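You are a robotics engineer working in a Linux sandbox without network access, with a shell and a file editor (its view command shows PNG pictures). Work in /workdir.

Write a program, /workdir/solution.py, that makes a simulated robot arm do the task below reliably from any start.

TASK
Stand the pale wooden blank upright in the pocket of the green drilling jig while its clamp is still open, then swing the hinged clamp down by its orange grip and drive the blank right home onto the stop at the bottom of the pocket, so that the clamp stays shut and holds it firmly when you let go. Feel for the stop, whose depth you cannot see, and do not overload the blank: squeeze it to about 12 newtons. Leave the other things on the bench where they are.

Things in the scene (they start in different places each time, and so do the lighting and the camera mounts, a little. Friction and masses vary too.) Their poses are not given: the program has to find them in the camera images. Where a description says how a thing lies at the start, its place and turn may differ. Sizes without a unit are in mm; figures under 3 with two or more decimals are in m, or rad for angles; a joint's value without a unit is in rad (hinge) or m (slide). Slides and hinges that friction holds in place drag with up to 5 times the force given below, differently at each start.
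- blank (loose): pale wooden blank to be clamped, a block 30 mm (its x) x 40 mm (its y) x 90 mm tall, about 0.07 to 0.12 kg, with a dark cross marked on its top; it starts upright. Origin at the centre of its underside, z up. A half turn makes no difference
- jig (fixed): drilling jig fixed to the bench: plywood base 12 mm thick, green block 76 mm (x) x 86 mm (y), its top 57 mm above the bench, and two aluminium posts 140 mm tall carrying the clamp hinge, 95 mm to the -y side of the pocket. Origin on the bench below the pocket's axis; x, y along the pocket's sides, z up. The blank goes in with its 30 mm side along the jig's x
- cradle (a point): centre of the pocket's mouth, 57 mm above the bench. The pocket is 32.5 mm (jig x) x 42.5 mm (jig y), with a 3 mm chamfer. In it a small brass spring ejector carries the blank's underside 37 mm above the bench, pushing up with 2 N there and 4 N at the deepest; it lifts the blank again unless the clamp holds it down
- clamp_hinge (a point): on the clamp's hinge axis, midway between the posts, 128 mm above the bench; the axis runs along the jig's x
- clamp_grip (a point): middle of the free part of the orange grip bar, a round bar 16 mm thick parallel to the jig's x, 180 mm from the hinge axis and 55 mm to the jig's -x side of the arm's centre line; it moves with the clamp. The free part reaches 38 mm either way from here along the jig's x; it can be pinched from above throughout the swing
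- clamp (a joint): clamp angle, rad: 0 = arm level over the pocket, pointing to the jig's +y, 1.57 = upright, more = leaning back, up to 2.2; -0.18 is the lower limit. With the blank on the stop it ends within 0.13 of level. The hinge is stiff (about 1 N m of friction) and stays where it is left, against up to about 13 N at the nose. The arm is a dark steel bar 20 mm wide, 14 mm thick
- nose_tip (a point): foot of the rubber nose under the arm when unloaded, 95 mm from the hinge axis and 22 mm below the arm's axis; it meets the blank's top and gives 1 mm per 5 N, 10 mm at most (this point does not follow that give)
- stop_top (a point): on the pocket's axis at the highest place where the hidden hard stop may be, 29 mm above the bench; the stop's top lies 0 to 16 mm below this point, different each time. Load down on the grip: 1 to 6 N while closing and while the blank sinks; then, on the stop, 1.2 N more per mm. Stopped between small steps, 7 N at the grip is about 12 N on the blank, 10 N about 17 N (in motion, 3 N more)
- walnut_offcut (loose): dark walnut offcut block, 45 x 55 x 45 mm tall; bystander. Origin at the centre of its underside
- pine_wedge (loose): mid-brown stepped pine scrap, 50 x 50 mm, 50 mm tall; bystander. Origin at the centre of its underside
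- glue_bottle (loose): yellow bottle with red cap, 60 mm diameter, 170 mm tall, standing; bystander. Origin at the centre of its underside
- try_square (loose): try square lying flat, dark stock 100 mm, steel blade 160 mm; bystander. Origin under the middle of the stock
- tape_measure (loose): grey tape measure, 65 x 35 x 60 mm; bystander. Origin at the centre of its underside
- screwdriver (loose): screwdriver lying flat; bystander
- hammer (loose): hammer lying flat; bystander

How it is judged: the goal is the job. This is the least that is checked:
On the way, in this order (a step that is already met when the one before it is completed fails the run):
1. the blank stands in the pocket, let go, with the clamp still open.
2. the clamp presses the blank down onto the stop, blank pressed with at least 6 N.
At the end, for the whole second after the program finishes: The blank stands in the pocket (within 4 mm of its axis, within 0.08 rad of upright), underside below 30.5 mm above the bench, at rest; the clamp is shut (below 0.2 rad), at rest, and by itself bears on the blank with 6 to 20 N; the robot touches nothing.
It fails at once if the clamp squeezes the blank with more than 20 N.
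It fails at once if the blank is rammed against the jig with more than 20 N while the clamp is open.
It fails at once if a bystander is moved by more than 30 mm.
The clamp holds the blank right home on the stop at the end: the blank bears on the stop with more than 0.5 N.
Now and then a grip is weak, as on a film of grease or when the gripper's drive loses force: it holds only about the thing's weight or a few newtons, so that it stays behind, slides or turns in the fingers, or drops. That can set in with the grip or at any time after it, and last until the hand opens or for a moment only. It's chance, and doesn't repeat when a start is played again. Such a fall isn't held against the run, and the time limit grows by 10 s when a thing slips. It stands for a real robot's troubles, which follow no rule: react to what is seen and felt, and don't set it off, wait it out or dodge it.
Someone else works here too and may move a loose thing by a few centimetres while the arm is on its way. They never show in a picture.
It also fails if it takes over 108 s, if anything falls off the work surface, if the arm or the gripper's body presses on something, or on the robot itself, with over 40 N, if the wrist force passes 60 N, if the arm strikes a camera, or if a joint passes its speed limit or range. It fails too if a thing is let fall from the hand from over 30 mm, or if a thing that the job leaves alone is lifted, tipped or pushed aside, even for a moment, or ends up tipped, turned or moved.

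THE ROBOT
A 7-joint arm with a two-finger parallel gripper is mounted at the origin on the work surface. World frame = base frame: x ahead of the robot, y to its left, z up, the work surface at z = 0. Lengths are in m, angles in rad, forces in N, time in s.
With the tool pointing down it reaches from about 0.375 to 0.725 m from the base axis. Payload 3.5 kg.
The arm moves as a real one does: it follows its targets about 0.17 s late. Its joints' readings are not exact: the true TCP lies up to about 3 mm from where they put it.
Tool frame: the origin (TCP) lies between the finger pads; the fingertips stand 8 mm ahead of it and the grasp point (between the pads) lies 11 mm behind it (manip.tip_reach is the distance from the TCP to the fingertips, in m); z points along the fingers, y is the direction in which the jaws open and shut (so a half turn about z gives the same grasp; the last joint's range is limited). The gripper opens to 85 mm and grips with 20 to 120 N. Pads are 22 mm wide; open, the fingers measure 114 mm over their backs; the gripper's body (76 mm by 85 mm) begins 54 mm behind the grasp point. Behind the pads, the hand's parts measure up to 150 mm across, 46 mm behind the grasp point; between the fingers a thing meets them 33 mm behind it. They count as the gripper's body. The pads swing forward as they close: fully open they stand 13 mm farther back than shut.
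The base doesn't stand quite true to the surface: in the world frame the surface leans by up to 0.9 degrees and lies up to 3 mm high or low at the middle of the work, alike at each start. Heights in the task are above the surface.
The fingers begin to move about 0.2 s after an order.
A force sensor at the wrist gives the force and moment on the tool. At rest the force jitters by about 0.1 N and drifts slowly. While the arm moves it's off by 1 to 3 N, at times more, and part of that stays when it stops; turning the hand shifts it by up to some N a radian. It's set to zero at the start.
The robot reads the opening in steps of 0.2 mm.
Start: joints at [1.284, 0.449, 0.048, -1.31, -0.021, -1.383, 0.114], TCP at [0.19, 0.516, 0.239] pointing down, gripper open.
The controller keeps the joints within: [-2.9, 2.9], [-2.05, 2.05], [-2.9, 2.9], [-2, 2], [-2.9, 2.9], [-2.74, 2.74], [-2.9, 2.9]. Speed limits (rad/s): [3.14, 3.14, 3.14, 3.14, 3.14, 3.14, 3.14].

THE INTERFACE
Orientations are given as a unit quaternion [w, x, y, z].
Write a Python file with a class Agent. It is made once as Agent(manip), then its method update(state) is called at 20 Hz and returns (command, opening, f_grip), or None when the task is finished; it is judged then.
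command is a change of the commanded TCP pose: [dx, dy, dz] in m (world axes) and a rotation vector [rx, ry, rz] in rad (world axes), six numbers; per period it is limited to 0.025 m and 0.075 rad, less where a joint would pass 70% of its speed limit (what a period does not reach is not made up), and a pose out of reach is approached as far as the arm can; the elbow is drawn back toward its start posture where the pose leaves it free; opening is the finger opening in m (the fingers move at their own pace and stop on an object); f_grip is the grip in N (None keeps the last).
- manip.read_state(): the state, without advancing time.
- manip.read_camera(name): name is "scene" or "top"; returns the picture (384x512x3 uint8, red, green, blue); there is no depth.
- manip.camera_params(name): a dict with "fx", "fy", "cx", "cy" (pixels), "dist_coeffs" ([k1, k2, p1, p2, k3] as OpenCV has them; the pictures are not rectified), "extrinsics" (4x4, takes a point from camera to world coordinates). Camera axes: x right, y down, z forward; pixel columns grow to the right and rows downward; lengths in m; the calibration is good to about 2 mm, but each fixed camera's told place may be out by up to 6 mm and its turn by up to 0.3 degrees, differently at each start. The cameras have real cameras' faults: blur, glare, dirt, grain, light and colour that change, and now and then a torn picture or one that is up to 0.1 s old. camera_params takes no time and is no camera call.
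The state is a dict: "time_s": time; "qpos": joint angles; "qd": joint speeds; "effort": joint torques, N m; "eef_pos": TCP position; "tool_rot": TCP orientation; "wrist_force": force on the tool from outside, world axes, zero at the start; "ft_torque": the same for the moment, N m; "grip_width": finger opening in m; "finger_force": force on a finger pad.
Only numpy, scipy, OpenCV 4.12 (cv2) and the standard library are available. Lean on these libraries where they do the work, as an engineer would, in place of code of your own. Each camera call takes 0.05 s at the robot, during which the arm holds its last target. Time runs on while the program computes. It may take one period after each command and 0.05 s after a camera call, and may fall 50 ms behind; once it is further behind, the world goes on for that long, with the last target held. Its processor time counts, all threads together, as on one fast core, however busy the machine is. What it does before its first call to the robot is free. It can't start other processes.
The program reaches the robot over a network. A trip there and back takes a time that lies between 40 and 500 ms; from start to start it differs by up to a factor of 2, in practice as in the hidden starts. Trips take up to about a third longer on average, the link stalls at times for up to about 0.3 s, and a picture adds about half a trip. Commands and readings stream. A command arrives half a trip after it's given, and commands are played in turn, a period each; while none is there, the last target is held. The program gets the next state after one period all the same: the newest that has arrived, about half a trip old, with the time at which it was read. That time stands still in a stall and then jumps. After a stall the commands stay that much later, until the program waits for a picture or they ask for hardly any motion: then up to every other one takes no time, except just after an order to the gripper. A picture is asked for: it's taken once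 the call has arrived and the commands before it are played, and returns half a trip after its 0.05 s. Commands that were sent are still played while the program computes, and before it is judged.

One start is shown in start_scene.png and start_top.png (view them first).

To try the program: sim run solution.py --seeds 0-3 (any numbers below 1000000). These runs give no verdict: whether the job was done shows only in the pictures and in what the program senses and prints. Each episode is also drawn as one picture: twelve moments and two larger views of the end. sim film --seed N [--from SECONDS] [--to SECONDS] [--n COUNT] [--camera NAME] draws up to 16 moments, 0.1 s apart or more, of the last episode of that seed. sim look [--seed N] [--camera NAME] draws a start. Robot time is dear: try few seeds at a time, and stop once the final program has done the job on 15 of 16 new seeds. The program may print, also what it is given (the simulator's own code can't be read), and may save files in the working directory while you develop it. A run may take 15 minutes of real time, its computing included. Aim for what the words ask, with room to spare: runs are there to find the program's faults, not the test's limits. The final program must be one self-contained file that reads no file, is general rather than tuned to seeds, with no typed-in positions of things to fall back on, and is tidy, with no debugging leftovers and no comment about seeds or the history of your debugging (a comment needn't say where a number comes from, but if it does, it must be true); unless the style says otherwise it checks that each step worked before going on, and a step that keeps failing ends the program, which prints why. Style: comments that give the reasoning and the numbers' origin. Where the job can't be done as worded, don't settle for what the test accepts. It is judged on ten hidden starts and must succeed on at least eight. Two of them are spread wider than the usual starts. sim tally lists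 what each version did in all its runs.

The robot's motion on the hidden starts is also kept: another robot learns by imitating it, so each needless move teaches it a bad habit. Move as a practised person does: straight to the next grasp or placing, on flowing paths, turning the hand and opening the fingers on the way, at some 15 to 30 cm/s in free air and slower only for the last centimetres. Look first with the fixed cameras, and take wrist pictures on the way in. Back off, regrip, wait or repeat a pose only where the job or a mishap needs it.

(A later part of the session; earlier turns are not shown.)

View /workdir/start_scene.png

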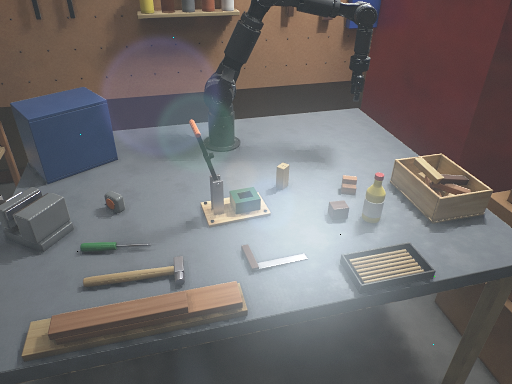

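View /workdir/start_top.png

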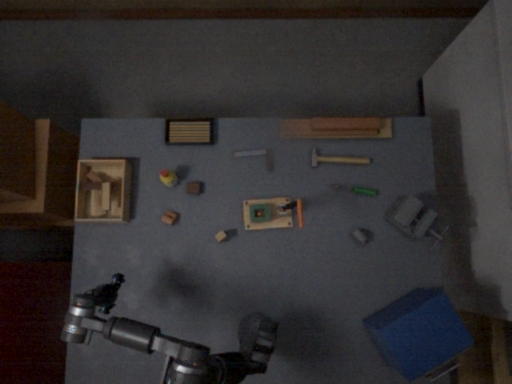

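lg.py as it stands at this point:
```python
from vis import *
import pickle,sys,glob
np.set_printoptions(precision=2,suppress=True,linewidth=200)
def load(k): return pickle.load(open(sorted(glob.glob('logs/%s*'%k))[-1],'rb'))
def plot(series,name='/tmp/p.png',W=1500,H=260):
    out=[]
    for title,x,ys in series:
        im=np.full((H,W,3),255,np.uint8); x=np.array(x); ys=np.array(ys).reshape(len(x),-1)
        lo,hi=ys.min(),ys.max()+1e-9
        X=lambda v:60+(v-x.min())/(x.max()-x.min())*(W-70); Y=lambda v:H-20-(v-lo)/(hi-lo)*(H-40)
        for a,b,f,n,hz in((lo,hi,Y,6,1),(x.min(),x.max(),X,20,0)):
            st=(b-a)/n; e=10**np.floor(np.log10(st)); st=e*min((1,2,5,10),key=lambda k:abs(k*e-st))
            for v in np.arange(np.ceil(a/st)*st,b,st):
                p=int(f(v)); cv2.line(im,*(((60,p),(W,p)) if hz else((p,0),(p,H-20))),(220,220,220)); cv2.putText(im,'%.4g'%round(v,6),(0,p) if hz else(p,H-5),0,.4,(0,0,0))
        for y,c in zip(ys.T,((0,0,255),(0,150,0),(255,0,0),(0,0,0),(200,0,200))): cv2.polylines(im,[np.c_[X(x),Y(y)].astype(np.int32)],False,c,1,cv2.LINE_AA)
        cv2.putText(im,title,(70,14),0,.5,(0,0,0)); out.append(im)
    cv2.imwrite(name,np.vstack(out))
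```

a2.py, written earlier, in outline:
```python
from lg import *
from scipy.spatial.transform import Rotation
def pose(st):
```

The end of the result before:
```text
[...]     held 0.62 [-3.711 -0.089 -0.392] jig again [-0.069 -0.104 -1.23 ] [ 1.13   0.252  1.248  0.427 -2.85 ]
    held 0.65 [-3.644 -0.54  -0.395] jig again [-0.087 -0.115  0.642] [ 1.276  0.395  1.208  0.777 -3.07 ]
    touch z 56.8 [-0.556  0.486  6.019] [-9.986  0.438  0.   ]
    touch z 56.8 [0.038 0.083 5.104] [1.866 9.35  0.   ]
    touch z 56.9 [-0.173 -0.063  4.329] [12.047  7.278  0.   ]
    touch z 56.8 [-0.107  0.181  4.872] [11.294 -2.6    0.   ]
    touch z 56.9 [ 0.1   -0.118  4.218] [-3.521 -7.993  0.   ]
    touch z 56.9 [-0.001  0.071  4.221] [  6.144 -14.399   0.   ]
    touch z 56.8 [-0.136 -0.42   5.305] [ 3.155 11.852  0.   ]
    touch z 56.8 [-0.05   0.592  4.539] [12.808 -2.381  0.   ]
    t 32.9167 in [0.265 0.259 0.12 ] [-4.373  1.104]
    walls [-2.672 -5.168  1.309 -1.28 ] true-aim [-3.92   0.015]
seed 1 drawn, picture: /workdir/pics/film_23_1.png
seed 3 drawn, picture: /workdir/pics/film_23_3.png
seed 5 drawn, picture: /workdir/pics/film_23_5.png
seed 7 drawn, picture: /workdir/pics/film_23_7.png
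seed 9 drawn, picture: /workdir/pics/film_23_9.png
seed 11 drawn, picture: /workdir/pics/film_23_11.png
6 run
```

```bash
cd /workdir; cat > a3.py <<'E'
from lg import *
for k,a,b in((7461,14.4,16.3),(8525,13.9,15.1),(7459,13.6,15)):
    d=load(k); print(k)
    for l in d['log']:
        if a<l['t']<b: print('%.2f'%l['t'],(l['pose'][:3]-d['vars']['aim'][:3])*1e3,'%.1f'%((l['target'][2]-.074)*1e3),l['force'],l['torque'],'%.1f %.1f'%(l['w']*1e3,l['st']['finger_force']))
d=load(7463)
for l in d['log']:
    if 4.5<l['t']<8: print('%.2f'%l['t'],l['pose'][:3]*1e3,l['force'],'%.1f %.1f'%(l['w']*1e3,l['st']['finger_force']))
from a2 import *
R=[]
for k in(7461,8525,7463,7467,8636):
    d=load(k); S=Camera('scene',d['cam']['scene']); S.shift=d['shift'][0]
    R.append(np.vstack([show(S,im,pose(st)[0][None],pose(st)[0]-[0,0,.06],k=6) for n,im,st in d['pics'][3:5]]))
cv2.imwrite('/tmp/a.png',np.hstack(R))
E
python3 a3.py
```

View /tmp/a.png

```text
7461
14.41 [ 1.43  0.44 55.05] 52.5 [-0.53 -0.1   1.32] [-0.02  0.09  0.  ] 29.9 15.3
14.45 [ 1.44  0.47 54.97] 52.4 [-0.72  0.02  1.26] [-0.02  0.09 -0.01] 29.9 15.3
14.52 [ 1.42  0.48 54.82] 52.3 [-0.78 -0.    1.41] [-0.01  0.1   0.  ] 29.9 15.3
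14.57 [ 1.44  0.47 54.71] 52.1 [-0.74 -0.08  1.29] [-0.01  0.1   0.  ] 29.9 15.3
14.59 [ 1.44  0.47 54.66] 52.0 [-0.83  0.02  1.39] [-0.01  0.1   0.01] 29.9 15.3
14.64 [ 1.43  0.46 54.53] 51.9 [-1.   -0.15  1.26] [-0.01  0.1   0.  ] 29.9 15.3
14.72 [ 1.45  0.5  54.38] 51.8 [-1.11  0.17  1.4 ] [-0.01  0.12  0.01] 29.9 15.3
14.77 [ 1.43  0.46 54.29] 51.6 [-1.16  0.03  1.25] [-0.01  0.12  0.01] 29.9 15.3
14.82 [ 1.42  0.47 54.15] 51.5 [-1.1  -0.05  1.32] [-0.    0.12  0.  ] 29.9 15.3
14.87 [ 1.41  0.47 54.04] 51.4 [-1.13 -0.17  1.35] [-0.02  0.13  0.  ] 29.9 15.3
14.91 [ 1.43  0.47 53.97] 51.3 [-1.05 -0.03  1.29] [-0.02  0.13  0.  ] 29.9 15.3
14.93 [ 1.42  0.46 53.91] 51.1 [-1.1  -0.08  1.37] [-0.01  0.13  0.01] 29.9 15.3
14.93 [ 1.42  0.46 53.91] 51.0 [-1.1  -0.08  1.37] [-0.01  0.13  0.01] 29.9 15.3
14.93 [ 1.42  0.46 53.91] 51.0 [-1.1  -0.08  1.37] [-0.01  0.13  0.01] 29.9 15.3
14.93 [ 1.42  0.46 53.91] 51.0 [-1.1  -0.08  1.37] [-0.01  0.13  0.01] 29.9 15.3
15.16 [ 1.43  0.44 53.47] 50.4 [-1.04 -0.14  1.52] [-0.    0.18 -0.  ] 29.9 15.3
15.21 [ 1.45  0.46 53.38] 49.8 [-1.17 -0.05  1.37] [-0.01  0.17  0.01] 29.9 15.3
15.26 [ 1.47  0.44 53.35] 49.2 [-1.15 -0.11  1.37] [-0.01  0.16  0.  ] 29.9 15.3
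15.31 [ 1.47  0.48 53.29] 48.6 [-1.13 -0.08  1.31] [-0.01  0.16 -0.  ] 29.9 15.3
15.36 [ 1.5   0.48 53.26] 48.0 [-1.08 -0.11  1.49] [-0.02  0.17  0.01] 29.9 15.3
15.42 [ 1.47  0.45 53.19] 47.4 [-0.95 -0.02  1.41] [-0.    0.17  0.  ] 29.9 15.3
15.46 [ 1.51  0.46 53.14] 46.8 [-1.04 -0.15  1.31] [-0.02  0.16 -0.  ] 29.9 15.3
15.51 [ 1.51  0.45 53.07] 46.2 [-0.82 -0.15  1.26] [-0.01  0.16  0.  ] 29.9 15.3
15.56 [ 1.5   0.49 52.97] 45.6 [-0.84 -0.2   1.33] [-0.02  0.17  0.  ] 29.9 15.3
15.61 [ 1.52  0.48 52.89] 45.0 [-0.91 -0.02  1.35] [-0.01  0.16  0.01] 29.9 15.3
15.66 [ 1.53  0.44 52.64] 44.4 [-0.42 -0.12  1.7 ] [-0.01  0.13 -0.  ] 29.9 15.3
15.70 [ 1.53  0.45 52.31] 44.4 [-0.09 -0.24  1.37] [-0.02  0.12 -0.01] 29.9 15.3
15.75 [ 1.53  0.46 51.81] 44.4 [-0.31 -0.19  1.43] [-0.01  0.09 -0.  ] 29.9 15.3
15.80 [ 1.54  0.45 51.38] 44.4 [-1.21  0.19  6.39] [0.12 0.29 0.01] 29.7 20.6
15.85 [ 1.55  0.41 51.34] 44.4 [-2.99  0.76 10.11] [0.21 0.57 0.  ] 29.7 20.9
15.89 [ 1.54  0.42 51.28] 44.4 [-4.05  0.98 13.44] [0.3 0.8 0. ] 29.7 21.3
15.97 [ 1.69  0.34 51.21] 44.4 [-5.75  1.44 18.93] [0.42 1.11 0.01] 29.7 22.0
16.01 [ 1.8   0.28 51.18] 44.4 [-6.46  1.77 21.67] [ 0.47  1.25 -0.01] 29.7 22.4
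16.04 [ 1.94  0.26 51.19] 44.4 [-7.21  1.71 23.66] [0.51 1.32 0.  ] 29.7 22.6
16.12 [ 2.1   0.18 51.1 ] 44.4 [-8.69  2.37 29.47] [0.61 1.56 0.01] 29.7 23.4
16.17 [ 2.16  0.17 51.08] 44.4 [-9.93  2.79 33.02] [0.71 1.85 0.01] 29.7 23.7
16.21 [ 2.16  0.14 51.04] 44.4 [-10.84   2.98  35.7 ] [0.78 2.04 0.02] 29.7 24.1
16.25 [ 2.18  0.14 51.03] 44.4 [-11.64   3.27  37.83] [0.83 2.19 0.02] 29.7 24.3
8525
13.95 [ 1.47  0.45 53.47] 50.4 [-0.93 -0.04  1.16] [-0.02  0.17 -0.01] 29.9 14.5
14.00 [ 1.48  0.45 53.39] 49.8 [-0.83 -0.    1.11] [-0.02  0.14 -0.01] 29.9 14.5
14.05 [ 1.48  0.46 53.28] 49.2 [-0.87 -0.01  1.04] [-0.03  0.16  0.  ] 29.9 14.5
14.10 [ 1.5   0.45 53.2 ] 48.6 [-0.97  0.13  1.18] [-0.03  0.17 -0.  ] 29.9 14.5
14.12 [ 1.5   0.46 53.17] 48.0 [-0.97  0.11  1.02] [-0.02  0.15 -0.01] 29.9 14.5
14.18 [ 1.52  0.46 53.06] 47.4 [-0.79 -0.04  0.94] [-0.03  0.16 -0.01] 29.9 14.5
14.25 [ 1.56  0.45 52.9 ] 46.8 [-0.94  0.1   1.05] [-0.02  0.15 -0.  ] 29.9 14.5
14.28 [ 1.59  0.45 52.82] 46.2 [-0.73  0.17  0.9 ] [-0.02  0.15 -0.01] 29.9 14.5
14.35 [ 1.62  0.43 52.34] 45.6 [-0.48  0.16  0.9 ] [-0.02  0.14  0.  ] 29.9 14.5
14.40 [ 1.64  0.46 51.75] 45.0 [-0.21 -0.23  1.01] [-0.02  0.12 -0.01] 29.9 14.5
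14.45 [ 1.63  0.46 51.08] 44.4 [-0.36 -0.15  1.45] [-0.01  0.08  0.  ] 29.9 14.5
14.50 [ 1.63  0.43 50.55] 44.4 [-1.41  0.49  7.6 ] [0.19 0.3  0.  ] 29.7 20.8
14.55 [ 1.65  0.41 50.48] 44.4 [-3.46  1.85 13.7 ] [0.37 0.65 0.01] 29.7 21.4
14.59 [ 1.67  0.39 50.46] 44.4 [-4.98  2.33 18.02] [0.52 0.92 0.01] 29.7 21.9
14.64 [ 1.66  0.36 50.4 ] 44.4 [-6.58  3.18 23.14] [0.68 1.24 0.01] 29.7 22.6
14.69 [ 1.68  0.37 50.35] 44.4 [-8.22  3.8  28.1 ] [0.87 1.56 0.01] 29.7 23.2
14.74 [ 1.68  0.32 50.29] 44.4 [-9.96  4.57 33.04] [1.05 1.87 0.01] 29.7 23.8
14.80 [ 1.84  0.29 50.24] 44.4 [-8.45  4.15 36.01] [0.95 1.55 0.  ] 29.7 24.4
14.84 [ 2.12  0.15 50.24] 44.4 [-10.38   4.72  37.22] [1.06 1.88 0.01] 29.7 24.3
14.89 [ 2.16  0.13 50.23] 44.4 [-10.9    5.18  39.04] [1.13 1.99 0.01] 29.7 24.5
14.95 [ 2.18  0.13 50.22] 44.4 [-11.34   5.37  40.65] [1.19 2.09 0.01] 29.7 24.7
14.99 [ 2.17  0.12 50.21] 44.4 [-11.65   5.57  41.43] [ 1.21  2.14 -0.  ] 29.7 24.8
15.05 [ 2.19  0.05 50.18] 44.4 [-11.66   5.53  41.91] [1.16 2.13 0.  ] 29.7 25.0
7459
13.63 [ 1.2   0.43 54.26] 51.6 [0.37 0.54 1.46] [ 0.    0.   -0.01] 29.9 13.1
13.69 [ 1.2   0.45 54.17] 51.5 [0.5  0.68 1.5 ] [ 0.    0.01 -0.02] 29.9 13.1
13.74 [ 1.21  0.46 54.05] 51.4 [0.41 0.61 1.65] [-0.01  0.05 -0.01] 29.9 13.1
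13.76 [ 1.22  0.44 54.04] 51.3 [0.22 0.74 1.6 ] [-0.01  0.05 -0.01] 29.9 13.1
13.81 [ 1.23  0.43 53.92] 51.1 [0.25 0.57 1.26] [-0.01  0.08 -0.01] 29.9 13.1
13.88 [ 1.24  0.42 53.78] 51.0 [0.01 0.58 1.36] [-0.02  0.14 -0.01] 29.9 13.1
13.94 [ 1.27  0.41 53.64] 50.9 [-0.19  0.73  1.2 ] [-0.03  0.14 -0.01] 29.9 13.1
13.98 [ 1.33  0.42 53.56] 50.8 [-0.12  0.82  1.49] [-0.01  0.13 -0.02] 29.9 13.1
14.04 [ 1.37  0.42 53.47] 50.2 [-0.04  0.59  1.52] [-0.03  0.13 -0.  ] 29.9 13.1
14.09 [ 1.41  0.43 53.37] 49.6 [-0.19  0.69  1.54] [-0.03  0.15 -0.01] 29.9 13.1
14.13 [ 1.43  0.43 53.31] 49.0 [-0.28  0.71  1.36] [-0.04  0.15 -0.01] 29.9 13.1
14.18 [ 1.44  0.44 53.21] 48.4 [-0.08  0.71  1.61] [-0.03  0.13 -0.  ] 29.9 13.1
14.18 [ 1.45  0.41 53.24] 47.8 [0.25 0.55 1.66] [-0.03  0.13 -0.01] 29.9 13.1
14.23 [ 1.47  0.43 53.15] 47.2 [-0.1   0.66  1.58] [-0.04  0.14 -0.01] 29.9 13.1
14.32 [ 1.54  0.47 53.01] 46.6 [-0.28  0.67  1.53] [-0.04  0.14 -0.  ] 29.9 13.1
14.38 [ 1.56  0.47 52.45] 46.0 [-0.3   0.51  1.67] [-0.04  0.11 -0.01] 29.9 13.1
14.44 [ 1.57  0.42 51.99] 53.0 [-1.54  1.06  5.34] [ 0.07  0.33 -0.01] 29.7 21.2
14.48 [ 1.58  0.39 51.94] 53.0 [-2.78  1.4   9.54] [ 0.14  0.57 -0.01] 29.7 21.7
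14.53 [ 1.66  0.38 51.89] 53.0 [-3.68  1.45 12.95] [ 0.18  0.77 -0.01] 29.7 22.1
14.58 [ 1.73  0.34 51.86] 53.0 [-4.78  1.74 16.06] [0.24 0.98 0.  ] 29.7 22.5
14.61 [ 1.74  0.32 51.84] 53.0 [-5.33  1.85 18.06] [0.28 1.11 0.01] 29.7 22.7
14.66 [ 1.86  0.3  51.78] 53.0 [-5.43  1.83 21.05] [0.31 1.23 0.01] 29.7 23.1
14.73 [ 1.96  0.28 51.78] 53.0 [-6.48  1.9  22.18] [0.31 1.32 0.01] 29.7 23.3
14.78 [ 1.92  0.32 51.81] 53.0 [-2.75  1.43 18.26] [ 0.25  0.52 -0.01] 29.7 22.9
14.82 [ 1.9   0.37 51.89] 53.0 [-0.82  1.09 13.5 ] [ 0.17  0.1  -0.01] 29.7 22.2
14.86 [ 1.88  0.38 51.93] 53.0 [ 0.16  0.99 10.39] [ 0.08 -0.06 -0.01] 29.7 21.9
14.93 [ 1.92  0.37 51.96] 53.0 [0.05 0.97 8.35] [ 0.04 -0.06 -0.02] 29.7 21.7
14.98 [ 1.93  0.39 51.98] 53.0 [0.21 0.94 7.82] [ 0.03 -0.05 -0.01] 29.7 21.6
4.51 [394.74 464.12  80.62] [-0.85 -0.46 -0.17] 70.0 0.0
4.53 [394.74 464.1   79.5 ] [-0.97 -1.03 -0.14] 70.0 0.0
4.58 [394.74 464.1   77.78] [-0.04 -0.89  0.05] 70.0 0.0
4.68 [394.8  464.15  76.11] [-0.17 -0.75 -0.17] 70.0 0.0
4.73 [394.79 464.17  75.75] [-0.22 -0.41  0.11] 70.0 0.0
4.76 [394.78 464.1   75.61] [-0.21 -0.5   0.16] 69.5 0.0
4.81 [394.66 464.    75.33] [-0.43 -0.79 -0.28] 63.0 0.0
4.88 [394.55 463.82  75.09] [-0.66 -0.8  -0.11] 53.3 0.0
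4.94 [394.38 463.63  74.82] [-0.53 -0.6  -0.04] 43.1 0.0
4.97 [394.33 463.55  74.78] [-0.6  -0.55 -0.1 ] 39.4 0.0
5.02 [393.93 462.92  74.62] [-0.47 -0.02 -0.14] 31.9 0.1
5.09 [393.82 462.75  74.67] [-0.33 -0.43 -0.09] 29.7 24.1
5.13 [393.87 462.77  74.67] [-0.43 -0.96  0.38] 29.7 24.1
5.53 [394.63 463.99  75.03] [-0.13 -1.09 -1.21] 29.9 24.1
5.58 [394.68 463.98  75.06] [ 0.02 -0.94 -0.98] 29.9 7.4
5.64 [394.67 464.    75.13] [-0.27 -1.08 -0.85] 29.9 6.8
5.67 [394.68 464.    75.16] [-0.22 -1.14 -0.91] 29.9 6.8
5.72 [394.71 464.01  75.16] [-0.24 -1.04 -0.73] 29.9 6.7
5.79 [394.73 464.06  75.18] [-0.14 -1.28 -0.77] 29.9 6.7
5.84 [394.8  464.15  75.27] [-0.31 -1.29 -0.54] 29.9 6.7
5.88 [394.89 464.39  75.54] [-0.16 -0.8  -0.61] 29.9 6.6
5.93 [394.78 464.26  76.38] [-0.6  -0.73 -1.31] 29.9 6.5
5.99 [394.52 464.03  80.01] [-0.41 -1.1  -1.44] 29.6 27.9
6.04 [394.43 463.86  85.64] [ 0.72 -1.67 -2.19] 29.6 27.8
6.09 [394.58 463.87  93.26] [-0.23 -0.63 -1.32] 29.6 27.8
6.13 [394.79 463.92 100.4 ] [-0.02 -0.47 -1.61] 29.6 27.8
6.19 [395.05 463.56 110.98] [-0.47 -1.84 -1.52] 29.6 27.8
6.23 [395.33 462.95 118.71] [-1.22 -0.39 -1.09] 29.6 27.8
6.28 [395.4  460.69 127.48] [-2.88  1.67 -0.7 ] 29.6 27.8
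6.33 [397.68 454.98 135.43] [-1.94 -0.15 -1.79] 29.6 27.8
6.39 [402.8  446.11 143.66] [-0.54  0.74 -0.56] 29.6 27.8
6.44 [407.15 435.93 148.31] [ 0.29  0.59 -1.34] 29.6 27.8
6.49 [411.74 424.02 151.21] [ 0.11 -1.15 -1.86] 29.6 27.8
6.54 [416.33 410.92 153.2 ] [ 0.47 -0.58 -2.72] 29.6 27.9
6.59 [421.16 397.57 154.7 ] [-0.75  0.54 -0.93] 29.6 27.9
6.63 [425.35 386.56 155.77] [ 0.58  0.12 -0.83] 29.6 27.9
6.68 [430.5  373.56 156.92] [-0.31  0.8  -0.9 ] 29.6 27.9
6.73 [435.69 360.61 158.02] [-1.32 -1.38  0.72] 29.6 27.9
6.77 [439.12 351.99 158.71] [-2.76 -1.86 -1.89] 29.6 27.9
6.84 [446.73 332.73 160.18] [ 0.53 -0.88 -2.82] 29.6 27.9
6.88 [450.15 324.36 160.76] [ 0.61  1.54 -2.43] 29.6 27.9
6.90 [452.72 318.05 161.2 ] [ 0.33 -0.19 -3.27] 29.6 27.9
6.99 [461.13 295.88 162.93] [ 0.23  0.76 -1.6 ] 29.6 27.9
7.03 [464.9  285.77 163.71] [ 1.56 -0.56 -1.68] 29.6 27.9
7.08 [469.47 273.68 164.7 ] [-1.86 -1.   -1.6 ] 29.6 27.9
7.13 [474.09 261.59 165.68] [-2.28 -0.72 -0.44] 29.6 27.9
7.17 [478.41 250.99 166.49] [-3.07  1.06 -0.05] 29.6 27.9
7.22 [483.82 238.02 167.51] [-0.67 -1.16 -0.27] 29.6 27.9
7.28 [489.97 222.92 168.57] [-0.09 -0.46  0.48] 29.6 27.9
7.33 [494.69 209.71 169.05] [-1.34 -0.06 -0.1 ] 29.6 27.9
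7.38 [498.28 198.58 169.72] [ 0.95 -0.73 -1.68] 29.6 27.9
7.42 [502.65 185.32 171.26] [-0.22 -1.93 -0.16] 29.6 27.9
7.49 [509.35 168.   173.44] [ 1.91 -0.04 -0.65] 29.6 27.9
7.54 [514.43 155.08 174.64] [-1.5  -1.5  -0.03] 29.6 27.9
7.59 [519.47 142.17 175.71] [ 0.35 -1.37 -1.3 ] 29.6 27.9
7.64 [524.46 129.3  176.71] [ 0.1  -1.02 -1.18] 29.6 27.9
7.69 [529.26 116.68 177.65] [-0.85 -0.64 -1.15] 29.6 27.9
7.73 [533.04 106.35 178.37] [ 0.9   0.15 -1.72] 29.6 27.9
7.78 [537.1   94.7  179.19] [ 0.7  -2.51 -0.09] 29.6 27.9
7.82 [539.23  88.95 179.63] [-0.38 -1.35 -1.64] 29.6 27.9
7.87 [541.96  81.84 180.15] [ 0.18 -1.77 -1.13] 29.6 27.9
7.93 [544.82  75.01 180.6 ] [ 1.26 -1.18 -1.43] 29.6 27.9
7.97 [545.8   72.55 180.77] [ 1.01 -0.65 -0.84] 29.6 27.9
```

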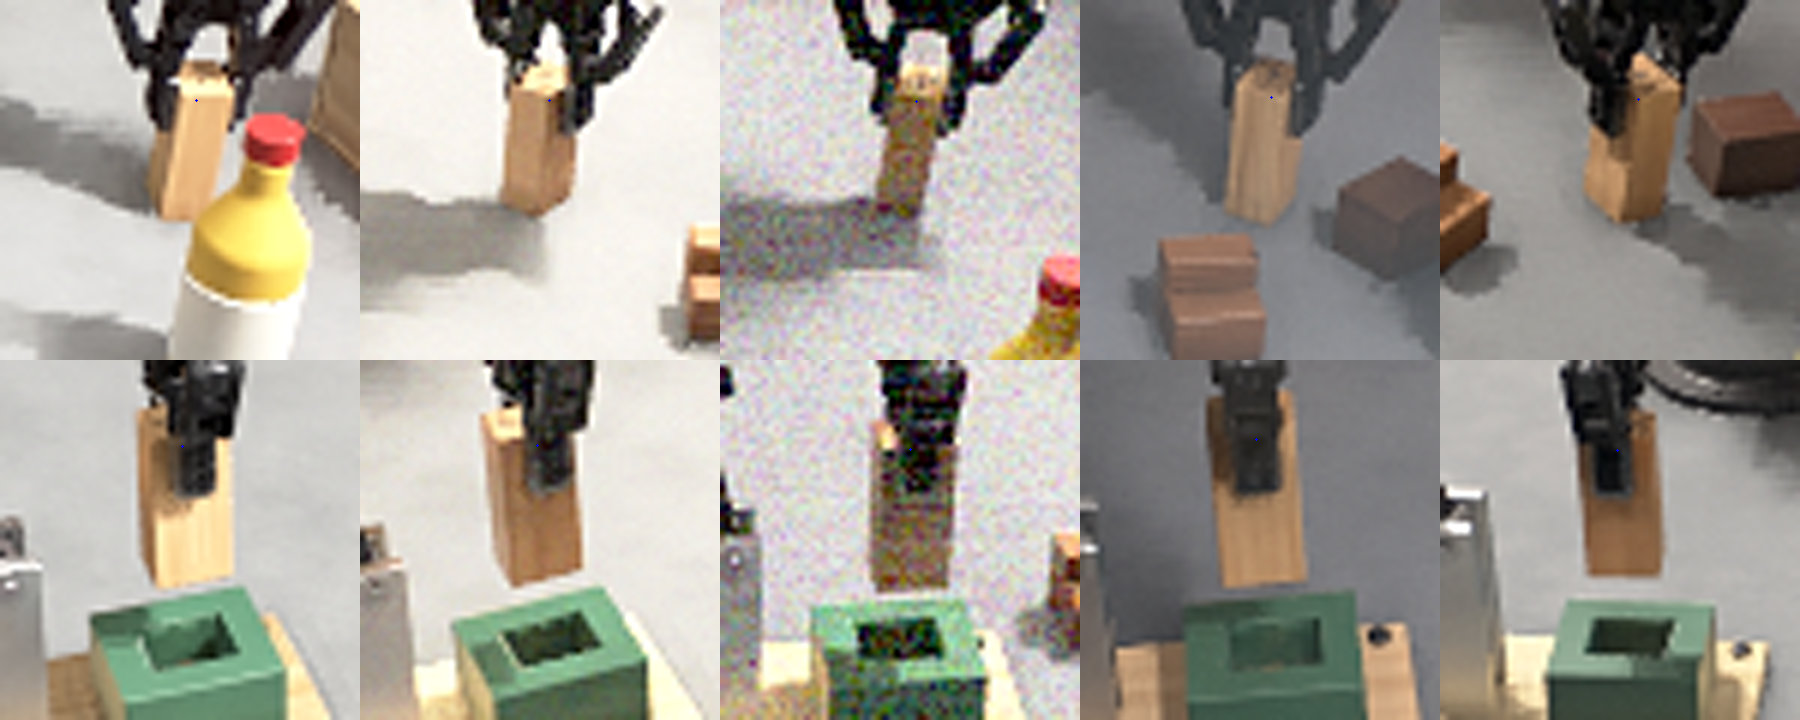

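```bash
cd /workdir; cat > a4.py <<'E'
from lg import *
S=[]
for k in(5637,5638,7459,7461,7463,7467,8525,8636):
    L=[l for l in load(k)['log'] if 4.3<l['t']<18]
    S.append((str(k)+' Fx Fy Fz ff/5(black) z/10',[l['t'] for l in L],[[*np.clip(l['force'],-3,7),l['st']['finger_force']/5,min(7,(l['pose'][2]-.074)*100)] for l in L]))
plot(S,H=230)
E
python3 a4.py
```

View /tmp/p.png

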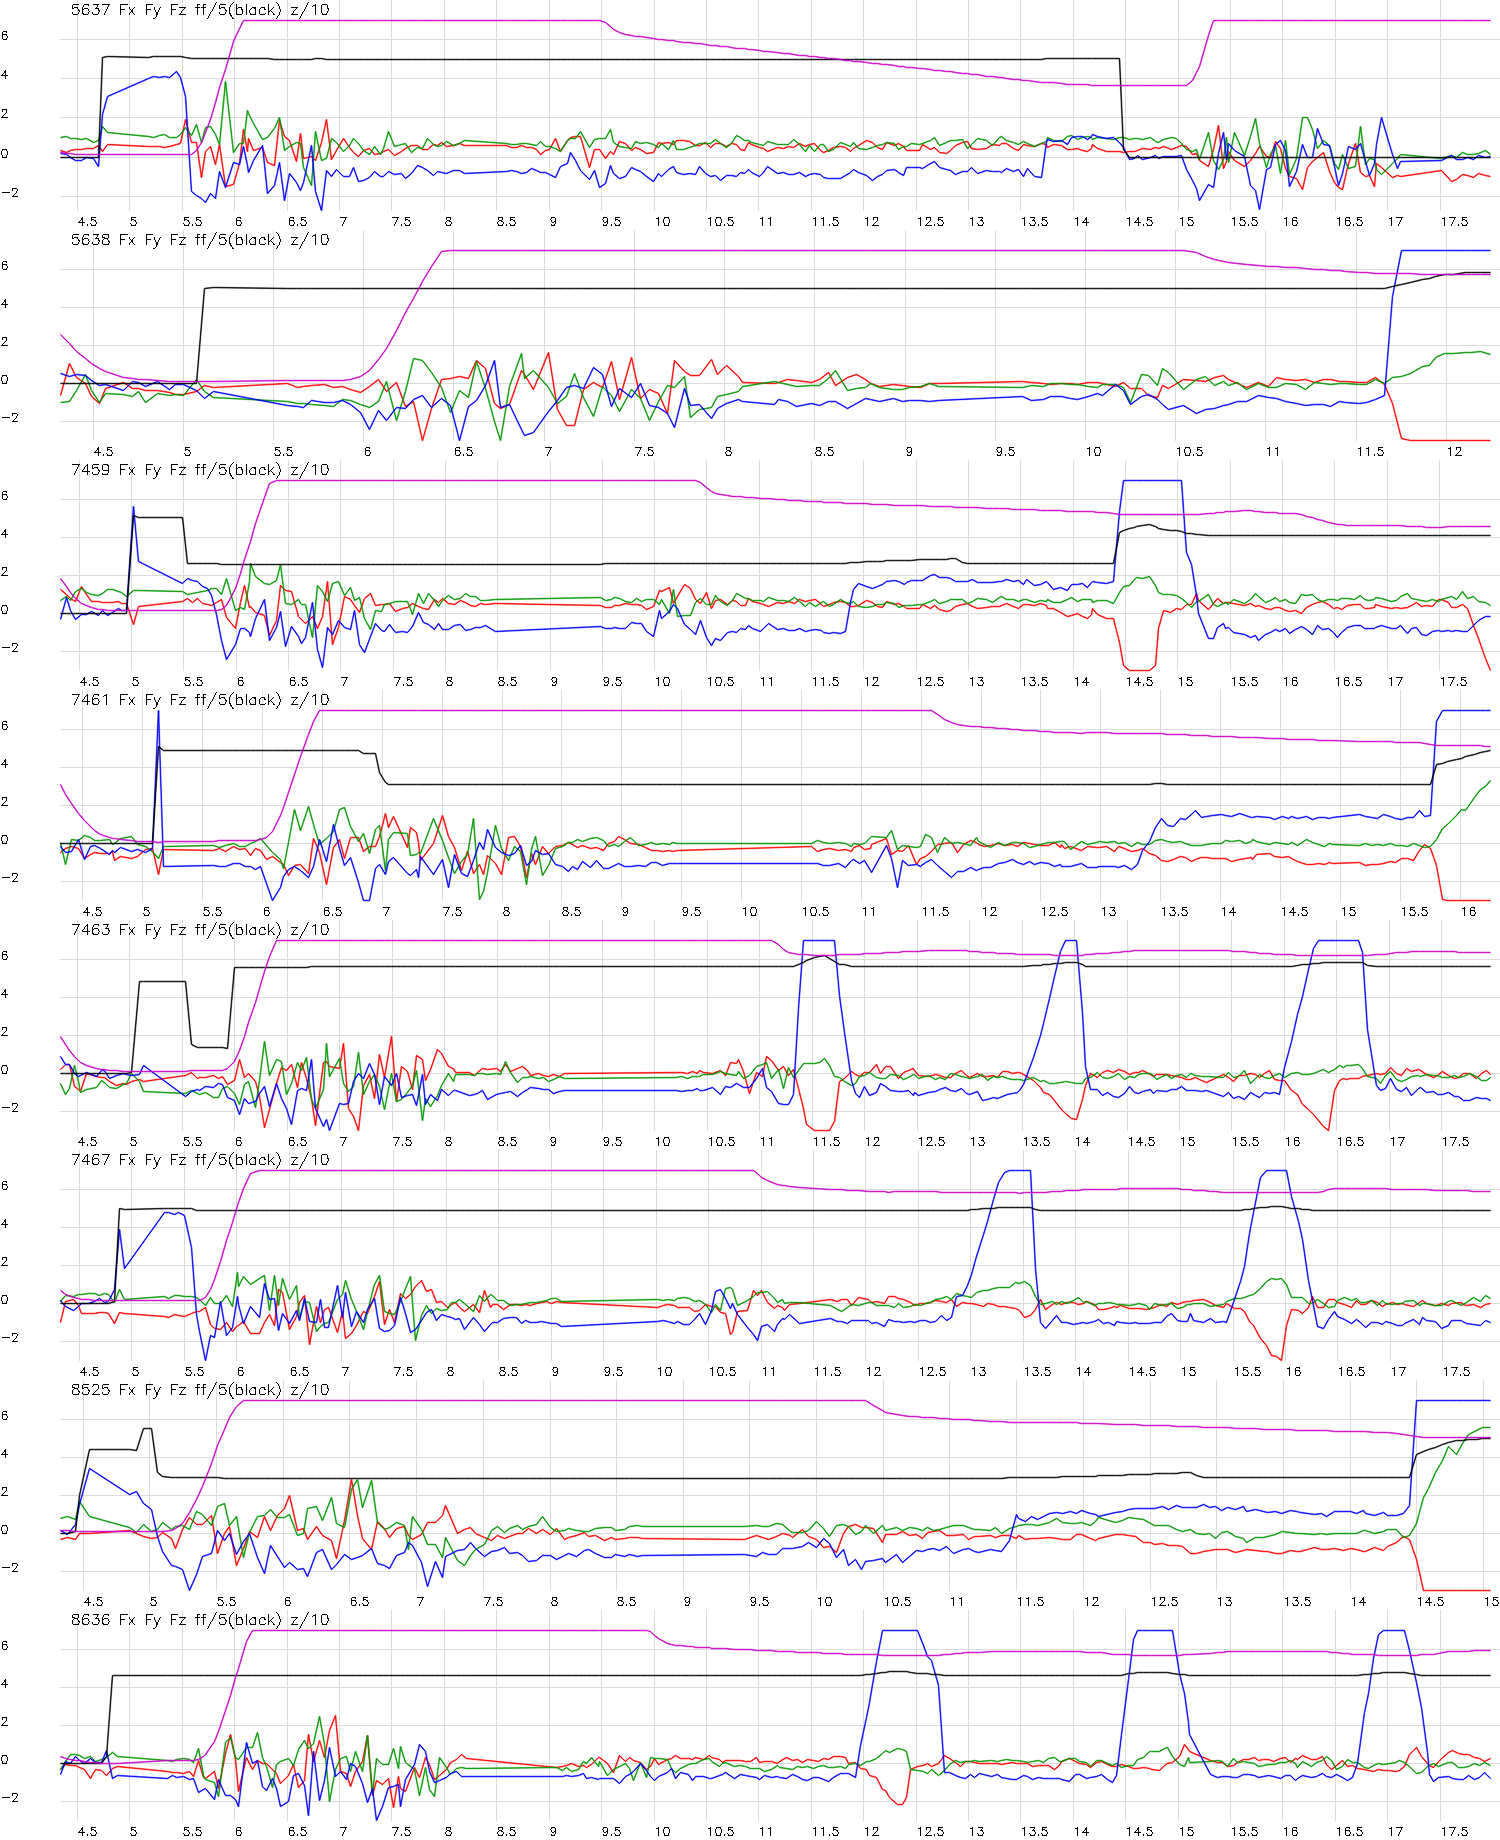

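```bash
cd /workdir; cat > a5.py <<'E'
from lg import *
for k in(7459,7463,8636,7467):
    d=load(k); v=d['vars']; j=v['jig']; c=np.r_[v['walls'].reshape(2,2).mean(1),0] if 'walls' in v else np.zeros(3)
    L=[l for l in d['log'] if l['mark']=='insert']; f0=np.mean([l['force'] for l in d['log'] if l['mark']==''][-22:-18],0);t0=np.mean([l['torque'] for l in d['log'] if l['mark']==''][-22:-18],0)
    F=np.array([l['force']-f0 for l in L]); print(k,c)
    lab,n=ndimage.label(F[:,2]>1.5)
    for i in range(1,n+1):
        ix=np.flatnonzero(lab==i); a=ix[0]; b=ix[F[ix,2].argmax()]
        pos=lambda m:(L[m]['pose'][:3]-v['aim'][:3])@turn(j[2])*1e3-c
        f=F[b]@turn(j[2]); t=(L[b]['torque']-t0)@turn(j[2])
        print(pos(a),pos(b),f,t,np.array([(-.232*f[0]-t[1])/f[2],(t[0]-.232*f[1])/f[2]])*1e3, L[b]['pose'][3:]*1e3-[1e3*(j[2]+np.pi/2),0])
    if 'walls' in v:
        W=[l for l in d['log'] if l['mark']=='walls']; f=np.array([(l['force']-f0)@turn(j[2]) for l in W]); t=np.array([(l['torque']-t0)@turn(j[2]) for l in W])
        print('lever',np.polyfit(f[:,0],t[:,1],1),np.polyfit(f[:,1],t[:,0],1))
E
python3 a5.py; sim film --seed 11 --from 11 --to 33 --n 4 --camera scene
```

```text
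7459 [-1.07 -0.4   0.  ]
[ 2.4   0.41 57.73] [ 3.03  0.14 51.78] [-6.33  3.01 22.92] [0.65 1.18 0.02] [12.49 -2.13] [ 3.49 -1.21]
lever [-0.24  0.01] [0.23 0.01]
7463 [ 3.25 -1.25  0.  ]
[-1.8   1.88 62.3 ] [-1.54  1.76 61.9 ] [-4.88  0.43 23.57] [0.23 1.5  0.01] [-15.66   5.69] [ 4.14 -2.09]
[ 0.12  1.94 62.25] [ 0.19  1.81 61.95] [-2.26 -0.56  9.57] [0.07 0.63 0.07] [-11.29  21.35] [ 1.58 -2.8 ]
[ 1.64 -0.02 62.11] [ 1.73 -0.05 61.9 ] [-0.33  0.65  9.54] [ 0.16 -0.03  0.02] [11.46  1.35] [ 1.61 -2.56]
lever [-0.24  0.01] [ 0.23 -0.02]
8636 [-3.92  0.01  0.  ]
[ 5.11  0.81 56.92] [ 5.39  0.69 56.77] [-2.49  0.45 11.47] [0.12 0.46 0.  ] [10.09  1.31] [ 0.89 -2.96]
[ 6.69  0.8  56.91] [ 6.6   0.61 56.77] [-0.7   0.8  11.42] [ 0.19 -0.04  0.  ] [17.45  0.79] [ 1.33 -2.56]
[ 6.42 -0.23 56.89] [ 6.36 -0.34 56.79] [-0.63  0.19  9.75] [ 0.09 -0.03  0.  ] [17.92  5.25] [ 1.08 -2.79]
[ 4.57 -1.13 56.89] [ 4.51 -1.24 56.78] [-0.56  0.49 10.27] [ 0.09 -0.04 -0.  ] [16.37 -2.08] [ 0.78 -2.6 ]
[ 3.09 -0.68 56.89] [ 3.06 -0.73 56.77] [-0.55 -0.27  9.31] [-0.05 -0.04 -0.01] [17.92  1.5 ] [ 1.35 -2.5 ]
[ 3.81  0.26 56.91] [ 3.72  0.21 56.76] [-0.42 -0.27  9.72] [-0.05 -0.07 -0.01] [17.58  1.02] [ 1.65 -2.6 ]
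[ 2.79  1.58 56.89] [ 2.72  1.55 56.74] [-0.63 -0.42 10.37] [-0.03 -0.03 -0.  ] [17.03  6.  ] [ 1.51 -2.53]
[ 2.57  0.4  56.84] [ 2.51  0.34 56.72] [-0.9   0.86  9.82] [ 0.16 -0.04  0.  ] [25.35 -3.79] [ 1.87 -2.68]
lever [-0.24 -0.05] [ 0.23 -0.04]
7467 [0. 0. 0.]
[ 1.26  0.67 58.05] [ 1.21  0.66 57.9 ] [-0.98  0.79 10.31] [0.2  0.07 0.  ] [15.26  1.52] [ 1.51 -2.45]
[ 1.32  1.14 58.03] [ 1.38  1.1  57.91] [-3.63  0.49 11.17] [0.16 0.66 0.  ] [16.23  4.34] [ 1.4  -2.48]
[-0.02 -0.15 58.01] [-0.02 -0.14 57.83] [-0.42  0.4   8.98] [ 0.15 -0.05  0.01] [16.33  6.18] [ 2.38 -2.52]
[-0.78 -3.61 58.09] [-0.78 -3.61 57.98] [-0.2   1.42  8.35] [0.22 0.04 0.  ] [  0.94 -12.98] [ 1.2  -2.85]
[ 1.32 -2.6  58.06] [ 1.36 -2.61 57.98] [-2.26  0.55  9.35] [ 0.1   0.49 -0.01] [ 4.09 -3.26] [-0.28 -2.68]
[ 3.31 -1.43 58.06] [ 3.31 -1.44 57.97] [-2.9   0.4   9.77] [ 0.1   0.54 -0.  ] [13.88  0.75] [ 1.35 -2.66]
[ 2.4  -1.2  58.03] [ 2.39 -1.22 57.96] [-0.58  0.74  9.32] [ 0.15 -0.02 -0.  ] [16.06 -1.82] [ 1.39 -2.64]
[ 1.95 -0.55 58.03] [ 1.94 -0.53 57.97] [-0.37 -0.03  8.92] [ 0.03 -0.03 -0.  ] [13.44  4.31] [ 1.36 -3.01]
picture: /workdir/pics/part_0_11.png
```

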